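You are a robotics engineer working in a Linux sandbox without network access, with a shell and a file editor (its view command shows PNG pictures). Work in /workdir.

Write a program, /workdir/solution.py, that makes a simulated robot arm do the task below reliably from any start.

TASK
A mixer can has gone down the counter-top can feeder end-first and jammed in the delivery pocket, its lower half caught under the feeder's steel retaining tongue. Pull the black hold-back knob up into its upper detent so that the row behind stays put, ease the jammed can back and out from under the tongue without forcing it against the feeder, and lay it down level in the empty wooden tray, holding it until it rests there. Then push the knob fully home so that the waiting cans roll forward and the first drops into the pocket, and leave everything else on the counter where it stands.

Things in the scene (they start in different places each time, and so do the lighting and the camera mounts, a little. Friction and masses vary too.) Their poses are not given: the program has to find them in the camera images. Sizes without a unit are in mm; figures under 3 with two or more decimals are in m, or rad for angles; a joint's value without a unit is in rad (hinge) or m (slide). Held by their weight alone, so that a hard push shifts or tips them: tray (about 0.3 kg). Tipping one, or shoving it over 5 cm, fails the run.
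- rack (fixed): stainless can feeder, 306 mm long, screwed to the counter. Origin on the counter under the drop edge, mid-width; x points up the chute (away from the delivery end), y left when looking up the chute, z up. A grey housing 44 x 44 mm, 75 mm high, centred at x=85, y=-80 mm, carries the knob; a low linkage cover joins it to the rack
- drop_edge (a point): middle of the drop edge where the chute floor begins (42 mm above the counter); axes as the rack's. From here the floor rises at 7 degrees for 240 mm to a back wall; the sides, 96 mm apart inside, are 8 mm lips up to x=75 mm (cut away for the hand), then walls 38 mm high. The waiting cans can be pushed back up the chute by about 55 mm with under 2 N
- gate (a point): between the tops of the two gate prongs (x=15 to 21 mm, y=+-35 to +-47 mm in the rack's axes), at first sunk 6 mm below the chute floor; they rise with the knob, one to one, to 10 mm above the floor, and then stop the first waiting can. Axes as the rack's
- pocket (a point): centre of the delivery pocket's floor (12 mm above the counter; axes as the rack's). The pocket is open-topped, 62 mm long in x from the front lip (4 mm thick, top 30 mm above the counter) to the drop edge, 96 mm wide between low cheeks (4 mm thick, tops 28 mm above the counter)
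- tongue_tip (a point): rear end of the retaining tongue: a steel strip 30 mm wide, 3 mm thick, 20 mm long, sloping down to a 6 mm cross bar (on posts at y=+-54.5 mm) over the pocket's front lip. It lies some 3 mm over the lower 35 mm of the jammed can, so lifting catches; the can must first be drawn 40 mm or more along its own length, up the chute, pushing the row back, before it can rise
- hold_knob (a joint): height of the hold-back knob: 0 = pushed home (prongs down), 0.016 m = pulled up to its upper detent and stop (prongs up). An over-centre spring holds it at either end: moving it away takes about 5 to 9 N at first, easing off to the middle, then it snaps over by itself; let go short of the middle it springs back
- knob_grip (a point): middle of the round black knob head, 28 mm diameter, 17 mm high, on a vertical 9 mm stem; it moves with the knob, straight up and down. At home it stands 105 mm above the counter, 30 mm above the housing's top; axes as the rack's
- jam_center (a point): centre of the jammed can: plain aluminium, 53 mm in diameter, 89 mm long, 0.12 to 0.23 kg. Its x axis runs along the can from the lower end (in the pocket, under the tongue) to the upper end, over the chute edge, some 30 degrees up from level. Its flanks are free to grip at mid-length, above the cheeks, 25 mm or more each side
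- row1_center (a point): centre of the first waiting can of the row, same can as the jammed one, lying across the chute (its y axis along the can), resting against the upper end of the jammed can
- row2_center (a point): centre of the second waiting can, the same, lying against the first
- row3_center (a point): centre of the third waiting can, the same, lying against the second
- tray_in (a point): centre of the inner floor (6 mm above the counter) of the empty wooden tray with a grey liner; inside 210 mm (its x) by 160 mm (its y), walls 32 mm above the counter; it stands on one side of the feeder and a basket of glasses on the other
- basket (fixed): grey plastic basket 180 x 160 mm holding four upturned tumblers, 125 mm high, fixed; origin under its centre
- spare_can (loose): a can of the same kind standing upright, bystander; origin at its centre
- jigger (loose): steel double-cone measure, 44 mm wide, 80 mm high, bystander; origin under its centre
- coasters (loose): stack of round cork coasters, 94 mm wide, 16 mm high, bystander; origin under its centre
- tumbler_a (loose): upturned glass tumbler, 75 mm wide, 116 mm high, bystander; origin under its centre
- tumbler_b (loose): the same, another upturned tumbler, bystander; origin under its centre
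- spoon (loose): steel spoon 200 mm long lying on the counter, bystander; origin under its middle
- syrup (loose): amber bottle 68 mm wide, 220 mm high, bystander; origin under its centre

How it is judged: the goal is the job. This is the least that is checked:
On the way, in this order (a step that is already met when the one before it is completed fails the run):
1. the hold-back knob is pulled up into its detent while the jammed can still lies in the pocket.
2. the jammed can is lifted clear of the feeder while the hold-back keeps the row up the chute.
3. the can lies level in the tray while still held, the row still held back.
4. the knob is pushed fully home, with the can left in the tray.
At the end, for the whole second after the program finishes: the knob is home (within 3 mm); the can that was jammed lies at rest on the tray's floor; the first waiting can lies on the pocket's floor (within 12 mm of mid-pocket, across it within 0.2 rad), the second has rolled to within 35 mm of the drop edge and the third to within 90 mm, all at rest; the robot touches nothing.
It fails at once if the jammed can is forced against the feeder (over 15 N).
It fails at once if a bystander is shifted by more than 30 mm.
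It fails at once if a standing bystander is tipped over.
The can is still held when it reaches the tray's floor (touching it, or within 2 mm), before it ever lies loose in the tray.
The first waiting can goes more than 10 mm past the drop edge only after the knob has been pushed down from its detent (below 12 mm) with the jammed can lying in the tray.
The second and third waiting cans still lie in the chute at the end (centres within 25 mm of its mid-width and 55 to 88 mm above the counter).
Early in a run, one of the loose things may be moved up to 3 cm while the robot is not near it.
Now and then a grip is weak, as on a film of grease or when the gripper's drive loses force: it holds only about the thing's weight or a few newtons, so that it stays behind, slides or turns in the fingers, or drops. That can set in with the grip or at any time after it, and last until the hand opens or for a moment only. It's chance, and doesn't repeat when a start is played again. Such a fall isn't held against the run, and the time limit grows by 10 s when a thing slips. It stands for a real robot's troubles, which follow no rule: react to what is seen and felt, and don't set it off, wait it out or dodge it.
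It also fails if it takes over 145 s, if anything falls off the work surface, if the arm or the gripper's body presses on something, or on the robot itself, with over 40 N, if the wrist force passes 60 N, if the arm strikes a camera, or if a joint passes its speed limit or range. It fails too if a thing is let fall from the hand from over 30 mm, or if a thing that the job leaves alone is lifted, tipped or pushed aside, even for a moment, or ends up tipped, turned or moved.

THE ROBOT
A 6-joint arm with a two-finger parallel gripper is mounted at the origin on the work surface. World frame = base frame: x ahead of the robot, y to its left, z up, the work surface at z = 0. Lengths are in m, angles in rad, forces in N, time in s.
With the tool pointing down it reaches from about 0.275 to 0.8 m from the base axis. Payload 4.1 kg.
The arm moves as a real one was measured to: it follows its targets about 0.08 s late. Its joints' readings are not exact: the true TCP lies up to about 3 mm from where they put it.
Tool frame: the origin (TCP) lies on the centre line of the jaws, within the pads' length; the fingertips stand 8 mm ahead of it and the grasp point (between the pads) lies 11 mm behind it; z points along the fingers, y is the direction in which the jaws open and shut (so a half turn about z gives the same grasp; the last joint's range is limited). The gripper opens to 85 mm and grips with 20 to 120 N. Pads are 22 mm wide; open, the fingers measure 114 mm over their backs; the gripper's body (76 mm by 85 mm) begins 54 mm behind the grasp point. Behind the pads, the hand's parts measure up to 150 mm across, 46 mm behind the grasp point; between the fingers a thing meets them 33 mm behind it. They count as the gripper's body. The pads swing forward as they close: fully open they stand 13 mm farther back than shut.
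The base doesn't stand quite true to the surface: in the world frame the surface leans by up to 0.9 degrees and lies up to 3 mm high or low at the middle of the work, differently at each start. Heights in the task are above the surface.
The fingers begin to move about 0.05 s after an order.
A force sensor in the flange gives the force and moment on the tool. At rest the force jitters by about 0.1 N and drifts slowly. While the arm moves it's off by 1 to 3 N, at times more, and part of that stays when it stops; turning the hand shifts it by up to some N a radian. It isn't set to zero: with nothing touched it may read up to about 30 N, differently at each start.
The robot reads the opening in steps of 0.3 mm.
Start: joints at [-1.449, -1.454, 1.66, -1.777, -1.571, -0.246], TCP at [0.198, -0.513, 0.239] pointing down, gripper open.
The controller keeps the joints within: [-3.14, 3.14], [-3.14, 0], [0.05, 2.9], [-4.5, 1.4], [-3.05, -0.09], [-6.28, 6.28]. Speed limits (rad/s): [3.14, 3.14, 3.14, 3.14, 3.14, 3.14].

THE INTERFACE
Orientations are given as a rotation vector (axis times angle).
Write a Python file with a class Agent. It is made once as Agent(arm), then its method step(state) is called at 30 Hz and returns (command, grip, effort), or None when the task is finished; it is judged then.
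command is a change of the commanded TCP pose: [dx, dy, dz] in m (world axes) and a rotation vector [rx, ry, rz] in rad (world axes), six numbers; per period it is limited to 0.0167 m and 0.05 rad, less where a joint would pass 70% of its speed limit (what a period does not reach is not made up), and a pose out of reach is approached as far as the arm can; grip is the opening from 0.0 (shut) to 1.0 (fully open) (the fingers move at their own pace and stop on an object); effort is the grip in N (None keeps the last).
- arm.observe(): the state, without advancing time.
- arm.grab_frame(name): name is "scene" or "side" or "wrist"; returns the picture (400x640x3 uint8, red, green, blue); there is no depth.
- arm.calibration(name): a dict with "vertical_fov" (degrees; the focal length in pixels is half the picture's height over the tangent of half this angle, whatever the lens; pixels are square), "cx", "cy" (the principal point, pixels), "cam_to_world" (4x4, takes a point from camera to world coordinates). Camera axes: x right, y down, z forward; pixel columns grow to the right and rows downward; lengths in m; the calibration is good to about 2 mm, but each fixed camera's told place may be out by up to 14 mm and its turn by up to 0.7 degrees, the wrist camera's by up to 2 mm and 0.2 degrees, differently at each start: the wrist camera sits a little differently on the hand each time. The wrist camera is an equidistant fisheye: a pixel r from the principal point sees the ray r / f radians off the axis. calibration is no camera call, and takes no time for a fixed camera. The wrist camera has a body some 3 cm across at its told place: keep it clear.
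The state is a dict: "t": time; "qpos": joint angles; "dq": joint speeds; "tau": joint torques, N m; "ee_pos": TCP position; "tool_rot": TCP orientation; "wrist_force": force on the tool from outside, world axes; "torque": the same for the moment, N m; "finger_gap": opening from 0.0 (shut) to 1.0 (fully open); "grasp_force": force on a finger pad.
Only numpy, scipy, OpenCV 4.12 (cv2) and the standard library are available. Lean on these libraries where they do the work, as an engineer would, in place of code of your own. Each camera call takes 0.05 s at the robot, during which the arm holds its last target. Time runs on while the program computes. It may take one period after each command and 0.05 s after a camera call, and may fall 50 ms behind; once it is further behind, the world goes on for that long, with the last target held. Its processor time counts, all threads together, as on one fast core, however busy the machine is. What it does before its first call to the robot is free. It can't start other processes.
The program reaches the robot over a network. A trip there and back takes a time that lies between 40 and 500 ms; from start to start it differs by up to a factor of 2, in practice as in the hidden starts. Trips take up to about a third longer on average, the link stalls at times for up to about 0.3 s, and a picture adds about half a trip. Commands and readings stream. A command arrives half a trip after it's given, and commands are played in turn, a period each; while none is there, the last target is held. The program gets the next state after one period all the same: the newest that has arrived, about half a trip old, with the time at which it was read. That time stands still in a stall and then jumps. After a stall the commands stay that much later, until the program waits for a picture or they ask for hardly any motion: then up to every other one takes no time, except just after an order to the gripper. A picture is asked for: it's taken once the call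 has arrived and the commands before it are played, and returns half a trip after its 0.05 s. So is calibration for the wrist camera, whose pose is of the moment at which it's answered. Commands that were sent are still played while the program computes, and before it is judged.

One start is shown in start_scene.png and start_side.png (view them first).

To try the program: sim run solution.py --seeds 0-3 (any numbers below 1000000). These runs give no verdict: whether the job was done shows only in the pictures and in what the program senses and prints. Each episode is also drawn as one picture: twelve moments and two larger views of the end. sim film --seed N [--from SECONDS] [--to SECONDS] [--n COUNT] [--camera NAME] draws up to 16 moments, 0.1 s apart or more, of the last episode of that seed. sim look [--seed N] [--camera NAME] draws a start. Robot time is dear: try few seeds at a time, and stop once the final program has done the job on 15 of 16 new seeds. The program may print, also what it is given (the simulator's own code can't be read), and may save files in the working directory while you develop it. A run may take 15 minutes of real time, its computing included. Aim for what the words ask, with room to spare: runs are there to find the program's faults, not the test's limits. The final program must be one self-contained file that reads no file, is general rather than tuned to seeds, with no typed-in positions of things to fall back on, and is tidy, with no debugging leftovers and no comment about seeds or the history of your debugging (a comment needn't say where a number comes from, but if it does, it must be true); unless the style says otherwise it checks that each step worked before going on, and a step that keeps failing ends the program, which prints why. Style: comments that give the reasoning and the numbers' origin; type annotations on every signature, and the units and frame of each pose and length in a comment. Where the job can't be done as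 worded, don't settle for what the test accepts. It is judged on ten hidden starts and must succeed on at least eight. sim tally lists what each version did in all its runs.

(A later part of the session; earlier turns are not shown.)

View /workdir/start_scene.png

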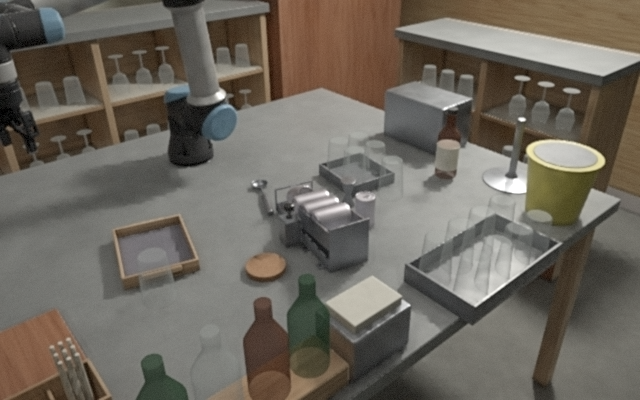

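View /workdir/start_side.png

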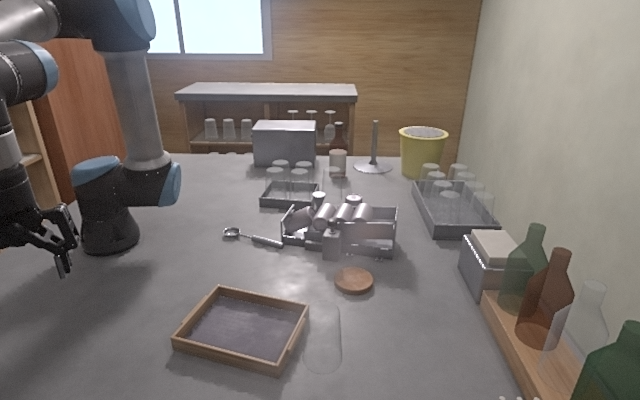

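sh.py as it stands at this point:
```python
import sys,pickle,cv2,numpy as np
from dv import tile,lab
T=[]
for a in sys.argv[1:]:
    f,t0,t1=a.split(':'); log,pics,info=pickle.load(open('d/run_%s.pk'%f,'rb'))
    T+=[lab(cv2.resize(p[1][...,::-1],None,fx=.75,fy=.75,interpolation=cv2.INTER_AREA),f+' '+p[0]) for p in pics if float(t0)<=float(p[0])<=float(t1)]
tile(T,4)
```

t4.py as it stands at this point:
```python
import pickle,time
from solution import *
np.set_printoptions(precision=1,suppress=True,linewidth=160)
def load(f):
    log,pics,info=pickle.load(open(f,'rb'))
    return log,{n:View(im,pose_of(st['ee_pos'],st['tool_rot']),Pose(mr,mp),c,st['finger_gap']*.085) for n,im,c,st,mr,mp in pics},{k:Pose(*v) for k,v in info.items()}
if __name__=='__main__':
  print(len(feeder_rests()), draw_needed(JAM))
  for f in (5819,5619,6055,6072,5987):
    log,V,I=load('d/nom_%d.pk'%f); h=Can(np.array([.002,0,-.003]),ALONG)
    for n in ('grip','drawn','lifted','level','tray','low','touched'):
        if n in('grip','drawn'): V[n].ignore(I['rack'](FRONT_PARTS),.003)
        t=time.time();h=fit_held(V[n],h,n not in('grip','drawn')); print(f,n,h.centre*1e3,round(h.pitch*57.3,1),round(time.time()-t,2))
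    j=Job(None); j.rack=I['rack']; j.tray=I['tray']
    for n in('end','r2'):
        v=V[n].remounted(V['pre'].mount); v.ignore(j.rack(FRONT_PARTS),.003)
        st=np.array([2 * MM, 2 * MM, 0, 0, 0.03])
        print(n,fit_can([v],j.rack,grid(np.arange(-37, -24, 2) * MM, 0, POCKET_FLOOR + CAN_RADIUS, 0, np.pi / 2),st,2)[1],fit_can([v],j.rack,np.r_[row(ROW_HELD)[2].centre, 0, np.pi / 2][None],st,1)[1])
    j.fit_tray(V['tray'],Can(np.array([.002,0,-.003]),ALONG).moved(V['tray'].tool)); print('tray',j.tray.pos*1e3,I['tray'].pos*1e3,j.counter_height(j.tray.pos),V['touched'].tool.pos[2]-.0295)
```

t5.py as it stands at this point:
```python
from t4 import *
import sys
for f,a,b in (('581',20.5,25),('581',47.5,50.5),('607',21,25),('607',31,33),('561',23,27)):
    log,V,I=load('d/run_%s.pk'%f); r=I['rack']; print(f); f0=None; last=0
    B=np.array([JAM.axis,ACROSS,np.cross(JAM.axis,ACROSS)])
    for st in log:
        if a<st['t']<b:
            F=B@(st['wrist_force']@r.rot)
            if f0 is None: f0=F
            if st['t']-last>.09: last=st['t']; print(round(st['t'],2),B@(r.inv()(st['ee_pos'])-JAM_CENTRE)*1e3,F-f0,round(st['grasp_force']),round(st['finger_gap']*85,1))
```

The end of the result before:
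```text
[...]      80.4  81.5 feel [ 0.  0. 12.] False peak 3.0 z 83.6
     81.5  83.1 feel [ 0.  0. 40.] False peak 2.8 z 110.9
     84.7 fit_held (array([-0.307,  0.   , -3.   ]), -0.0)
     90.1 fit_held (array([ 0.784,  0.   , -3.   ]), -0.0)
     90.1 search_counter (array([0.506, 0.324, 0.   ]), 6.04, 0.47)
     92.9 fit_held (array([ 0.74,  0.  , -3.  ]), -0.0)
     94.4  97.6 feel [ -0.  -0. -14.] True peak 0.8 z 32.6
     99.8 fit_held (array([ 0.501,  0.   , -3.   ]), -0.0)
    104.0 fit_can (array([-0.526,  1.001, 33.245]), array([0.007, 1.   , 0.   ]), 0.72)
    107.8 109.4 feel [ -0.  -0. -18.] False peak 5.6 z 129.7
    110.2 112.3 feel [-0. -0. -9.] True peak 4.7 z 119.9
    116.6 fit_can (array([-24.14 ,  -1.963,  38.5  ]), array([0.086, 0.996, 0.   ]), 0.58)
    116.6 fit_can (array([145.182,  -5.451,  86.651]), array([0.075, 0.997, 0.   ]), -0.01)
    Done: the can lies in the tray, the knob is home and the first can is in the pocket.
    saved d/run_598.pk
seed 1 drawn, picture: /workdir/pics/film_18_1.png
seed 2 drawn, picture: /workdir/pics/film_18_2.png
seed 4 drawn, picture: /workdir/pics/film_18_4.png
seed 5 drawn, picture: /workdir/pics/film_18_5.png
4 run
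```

```bash
cd /workdir; python3 sh.py 598:40:70 581:35:59 561:29:47; cat > t5.py <<'E'
from t4 import *
import sys
for arg in sys.argv[1:]:
    f,a,b,dt=arg.split(':'); a,b,dt=float(a),float(b),float(dt)
    log,V,I=load('d/run_%s.pk'%f); r=I['rack']; print(f); f0=None; last=0
    B=np.array([JAM.axis,ACROSS,np.cross(JAM.axis,ACROSS)])
    for st in log:
        if a<st['t']<b:
            F=B@(st['wrist_force']@r.rot)
            if f0 is None: f0=F
            if st['t']-last>dt: last=st['t']; print(round(st['t'],2),B@(r.inv()(st['ee_pos'])-JAM_CENTRE)*1e3,F-f0,round(st['grasp_force']),round(st['finger_gap']*85,1))
E
python3 t5.py 581:23.2:25:.02 561:25:26.8:.02 598:51:53.5:.06 561:43.5:47.7:.2
python3 -c "
from t4 import *
log,V,I=load('d/run_607.pk')
F=np.array([s['wrist_force'] for s in log]);d=np.linalg.norm(F-np.median(F,0),axis=1)
for i in np.where(d>18)[0][::3]: print(log[i]['t'],F[i],log[i]['ee_pos']*1e3,log[i]['grasp_force'])"
```

View /workdir/m.png

```text
581
23.22 [-0.  -0.4 -3. ] [0. 0. 0.] 0 63.0
23.25 [-0.  -0.4 -3. ] [-0.1  0.   0.3] 0 63.0
23.28 [-0.  -0.4 -3. ] [-0.2  0.5  0.3] 0 63.0
23.33 [-0.  -0.4 -3. ] [0.1 0.3 0.4] 0 61.9
23.37 [-0.  -0.4 -3. ] [0.  0.  0.1] 0 61.2
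23.4 [-0.  -0.4 -3. ] [ 0.   0.1 -0. ] 0 60.4
23.43 [-0.  -0.4 -3. ] [-0.2  0.3  0.3] 0 59.7
23.48 [-0.  -0.4 -3. ] [-0.2  0.2  0. ] 0 58.9
23.51 [-0.  -0.4 -3. ] [0.  0.3 0.2] 0 58.2
23.54 [-0.  -0.4 -3. ] [-0.   0.3  0.4] 0 57.7
23.57 [-0.  -0.4 -3. ] [0.2 0.1 0.1] 0 56.9
23.61 [-0.  -0.4 -3. ] [-0.1  0.2  0. ] 0 56.2
23.66 [-0.  -0.4 -3. ] [-0.1 -0.2  0.1] 0 55.1
23.69 [-0.  -0.4 -3. ] [-0.   0.3 -0. ] 0 54.4
23.73 [-0.  -0.4 -3. ] [-0.5  1.7  1.1] 1 53.6
23.76 [ 0.  -0.3 -3. ] [0.1 3.2 1.6] 1 53.1
23.81 [ 0.  -0.3 -3. ] [-1.   1.   4.1] 15 52.1
23.84 [ 0.1 -0.3 -2.9] [-1.8  1.2  6.3] 29 51.9
23.88 [ 0.1 -0.3 -2.9] [-1.4  1.4  5.6] 30 51.6
23.91 [ 0.1 -0.3 -2.9] [-1.4  1.3  5.2] 30 51.6
24.33 [ 0.1 -0.3 -2.9] [-1.4  1.4  5.1] 30 51.6
24.37 [ 0.1 -0.3 -2.9] [-1.1  1.3  5. ] 30 51.6
24.4 [ 0.1 -0.3 -2.9] [-1.2  1.2  4.9] 30 51.6
24.45 [ 0.1 -0.3 -2.9] [-1.4  1.3  5.2] 30 51.6
24.48 [ 0.1 -0.3 -2.9] [-1.3  1.3  5. ] 30 51.6
24.52 [ 0.1 -0.3 -2.9] [-1.5  1.5  5. ] 30 51.6
24.55 [ 0.1 -0.3 -2.9] [-1.3  1.3  4.8] 30 51.6
24.67 [ 0.1 -0.3 -2.9] [-1.4  1.2  5.3] 30 51.6
24.7 [ 0.1 -0.3 -2.9] [-1.4  1.3  5.2] 30 51.6
24.75 [ 0.1 -0.3 -2.9] [-1.4  1.4  5. ] 30 51.6
24.78 [ 0.1 -0.3 -2.9] [-1.4  1.6  4.9] 30 51.6
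24.82 [ 0.1 -0.3 -2.9] [-1.4  1.3  5.2] 30 51.6
24.85 [ 0.1 -0.3 -2.9] [-1.1  1.   5. ] 30 51.6
24.88 [ 0.1 -0.3 -2.9] [-1.4  1.1  5.1] 30 51.6
24.92 [ 0.1 -0.3 -2.9] [-1.4  1.4  4.7] 30 51.6
24.95 [ 0.1 -0.3 -2.9] [-1.2  1.2  3.5] 31 51.6
24.98 [ 0.1 -0.3 -2.8] [-1.3  1.   2. ] 31 51.6
561
25.03 [-0.  -2.2 -3. ] [0. 0. 0.] 0 63.0
25.06 [-0.  -2.2 -3. ] [-0.   0.  -0.1] 0 62.5
25.19 [-0.  -2.2 -3. ] [-0.2  0.2 -0.1] 0 59.7
25.22 [-0.  -2.2 -3. ] [ 0.   0.2 -0.2] 0 59.2
25.25 [-0.  -2.2 -3. ] [-0.3  0.1 -0.2] 0 58.4
25.28 [-0.  -2.2 -3. ] [-0.  -0.   0.1] 0 57.7
25.32 [-0.  -2.2 -3. ] [-0.3  0.  -0.2] 0 56.9
25.35 [-0.  -2.2 -3. ] [-0.3  0.1 -0.2] 0 56.4
25.38 [-0.  -2.2 -3. ] [ 0.   0.  -0.1] 0 55.7
25.42 [-0.  -2.2 -3. ] [-0.2 -0.1 -0.2] 0 54.9
25.45 [-0.  -2.2 -3. ] [-0.2  0.2 -0.2] 0 54.1
26.15 [ 0.1 -2.2 -2.9] [-1.5  0.7  4.7] 30 51.6
26.18 [ 0.1 -2.2 -2.9] [-1.6  0.6  4.9] 30 51.6
26.22 [ 0.1 -2.2 -2.9] [-1.6  0.5  4.9] 30 51.6
26.25 [ 0.1 -2.2 -2.9] [-1.5  0.5  4.9] 30 51.6
26.28 [ 0.1 -2.2 -2.9] [-1.5  0.8  4.7] 30 51.6
26.34 [ 0.1 -2.2 -2.9] [-1.6  0.3  4.6] 30 51.6
26.37 [ 0.1 -2.2 -2.9] [-1.7  0.5  4.6] 30 51.6
26.55 [ 0.1 -2.2 -2.9] [-1.6  0.5  4.7] 30 51.6
26.58 [ 0.1 -2.2 -2.9] [-1.6  0.4  5. ] 30 51.6
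26.62 [ 0.1 -2.2 -2.9] [-1.6  0.5  4.8] 30 51.6
26.65 [ 0.1 -2.2 -2.9] [-1.4  0.4  4.8] 30 51.6
26.68 [ 0.1 -2.2 -2.9] [-1.4  0.4  5.1] 30 51.6
26.72 [ 0.1 -2.2 -2.9] [-1.5  0.4  4.9] 30 51.6
26.75 [ 0.1 -2.2 -2.9] [-1.4  0.4  5. ] 30 51.6
26.77 [ 0.1 -2.2 -2.9] [-1.5  0.5  4.8] 30 51.6
598
51.02 [ 0.1 17.4 -3. ] [0. 0. 0.] 1 85.1
51.14 [ 0.1 17.4 -3. ] [-0.  -0.2  0.1] 1 72.8
51.21 [ 0.1 17.4 -3. ] [-0.3  0.2  0.4] 2 64.0
51.27 [ 0.1 17.  -2.9] [-1.  -3.8  2. ] 3 63.0
51.34 [ 0.1 17.  -2.9] [-1.1 -3.7  2.3] 3 63.0
51.41 [ 0.1 17.  -2.9] [-1.2 -3.7  2.1] 3 63.0
51.58 [ 0.3 16.3 -2.9] [ -2.2 -12.7   7.1] 7 60.4
51.64 [ 0.4 15.9 -2.8] [ -2.4 -16.    9.7] 9 59.2
51.72 [ 0.5 15.5 -2.8] [ -3.7 -19.7  11.8] 11 57.7
52.5 [ 0.7 14.4 -2.6] [ -5.3 -28.3  17.4] 28 52.9
52.59 [ 0.7 14.4 -2.6] [ -5.2 -28.3  17.6] 28 52.9
52.66 [ 0.7 14.4 -2.6] [ -5.3 -28.2  17.4] 28 52.9
52.73 [ 0.7 14.4 -2.6] [ -5.  -27.9  17.4] 28 52.9
52.79 [ 0.7 14.4 -2.6] [ -5.3 -28.4  17.2] 28 52.9
52.86 [ 0.7 14.4 -2.6] [ -5.4 -28.2  17.1] 28 52.9
52.92 [ 0.7 14.4 -2.6] [ -5.4 -28.6  17.5] 28 52.9
53.0 [ 0.7 14.4 -2.6] [ -5.3 -28.2  17.4] 28 52.9
53.07 [ 0.7 14.4 -2.6] [ -5.1 -28.2  17.5] 28 52.9
53.13 [ 0.7 14.4 -2.6] [ -5.3 -28.3  17.1] 28 52.9
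53.2 [ 0.7 14.4 -2.6] [ -5.1 -28.5  17.1] 28 52.9
53.28 [ 0.7 14.4 -2.5] [ -5.4 -28.6  15.2] 28 52.9
561
43.52 [17.8 -3.6 -1.8] [0. 0. 0.] 32 51.6
43.72 [21.3 -3.8 -1.8] [0.2 0.1 1.3] 32 51.6
43.95 [21.9 -3.8 -1.7] [-0.  -0.2  1.1] 32 51.6
44.19 [24.2 -3.9 -1.7] [-0.3 -0.2  2.1] 32 51.6
44.41 [26.  -4.  -1.8] [-1.8 -0.1  3.4] 32 51.6
44.62 [28.4 -4.2 -1.7] [-1.6  0.   3.9] 32 51.6
44.93 [31.2 -4.3 -1.7] [-2.6 -0.6  4.5] 32 51.6
45.16 [33.9 -4.5 -1.7] [-1.9  0.3  5.5] 32 51.6
45.36 [34.9 -4.5 -1.7] [-2.3  0.1  5.9] 32 51.6
46.52 [39.8 -4.8 -1.7] [-1.7  0.   5. ] 32 51.6
46.72 [39.8 -4.8 -1.7] [-1.5 -0.1  4.9] 32 51.6
46.92 [39.8 -4.8 -1.7] [-1.4 -0.1  5.1] 32 51.6
47.14 [39.8 -4.8 -1.7] [-1.4 -0.1  4.4] 32 51.6
47.35 [41.5 -4.7  1.1] [ 1.8 -0.9 -2.8] 32 51.6
47.66 [43.3 -4.6  4.1] [ 1.8 -0.5 -2.8] 32 51.6
41.9167 [-21.   -2.8  31.3] [482.4 315.7  57.1] 30.94574511051178
42.0167 [-20.7  -2.8  31.2] [482.4 315.7  57.1] 30.947166681289673
42.1167 [-21.   -2.8  31.6] [482.4 315.7  57.1] 30.948007106781006
42.2 [-20.8  -2.9  31.5] [482.4 315.7  57.1] 30.948610603809357
42.2417 [-20.6  -3.1  31.3] [482.4 315.7  57.1] 30.948578417301178
```

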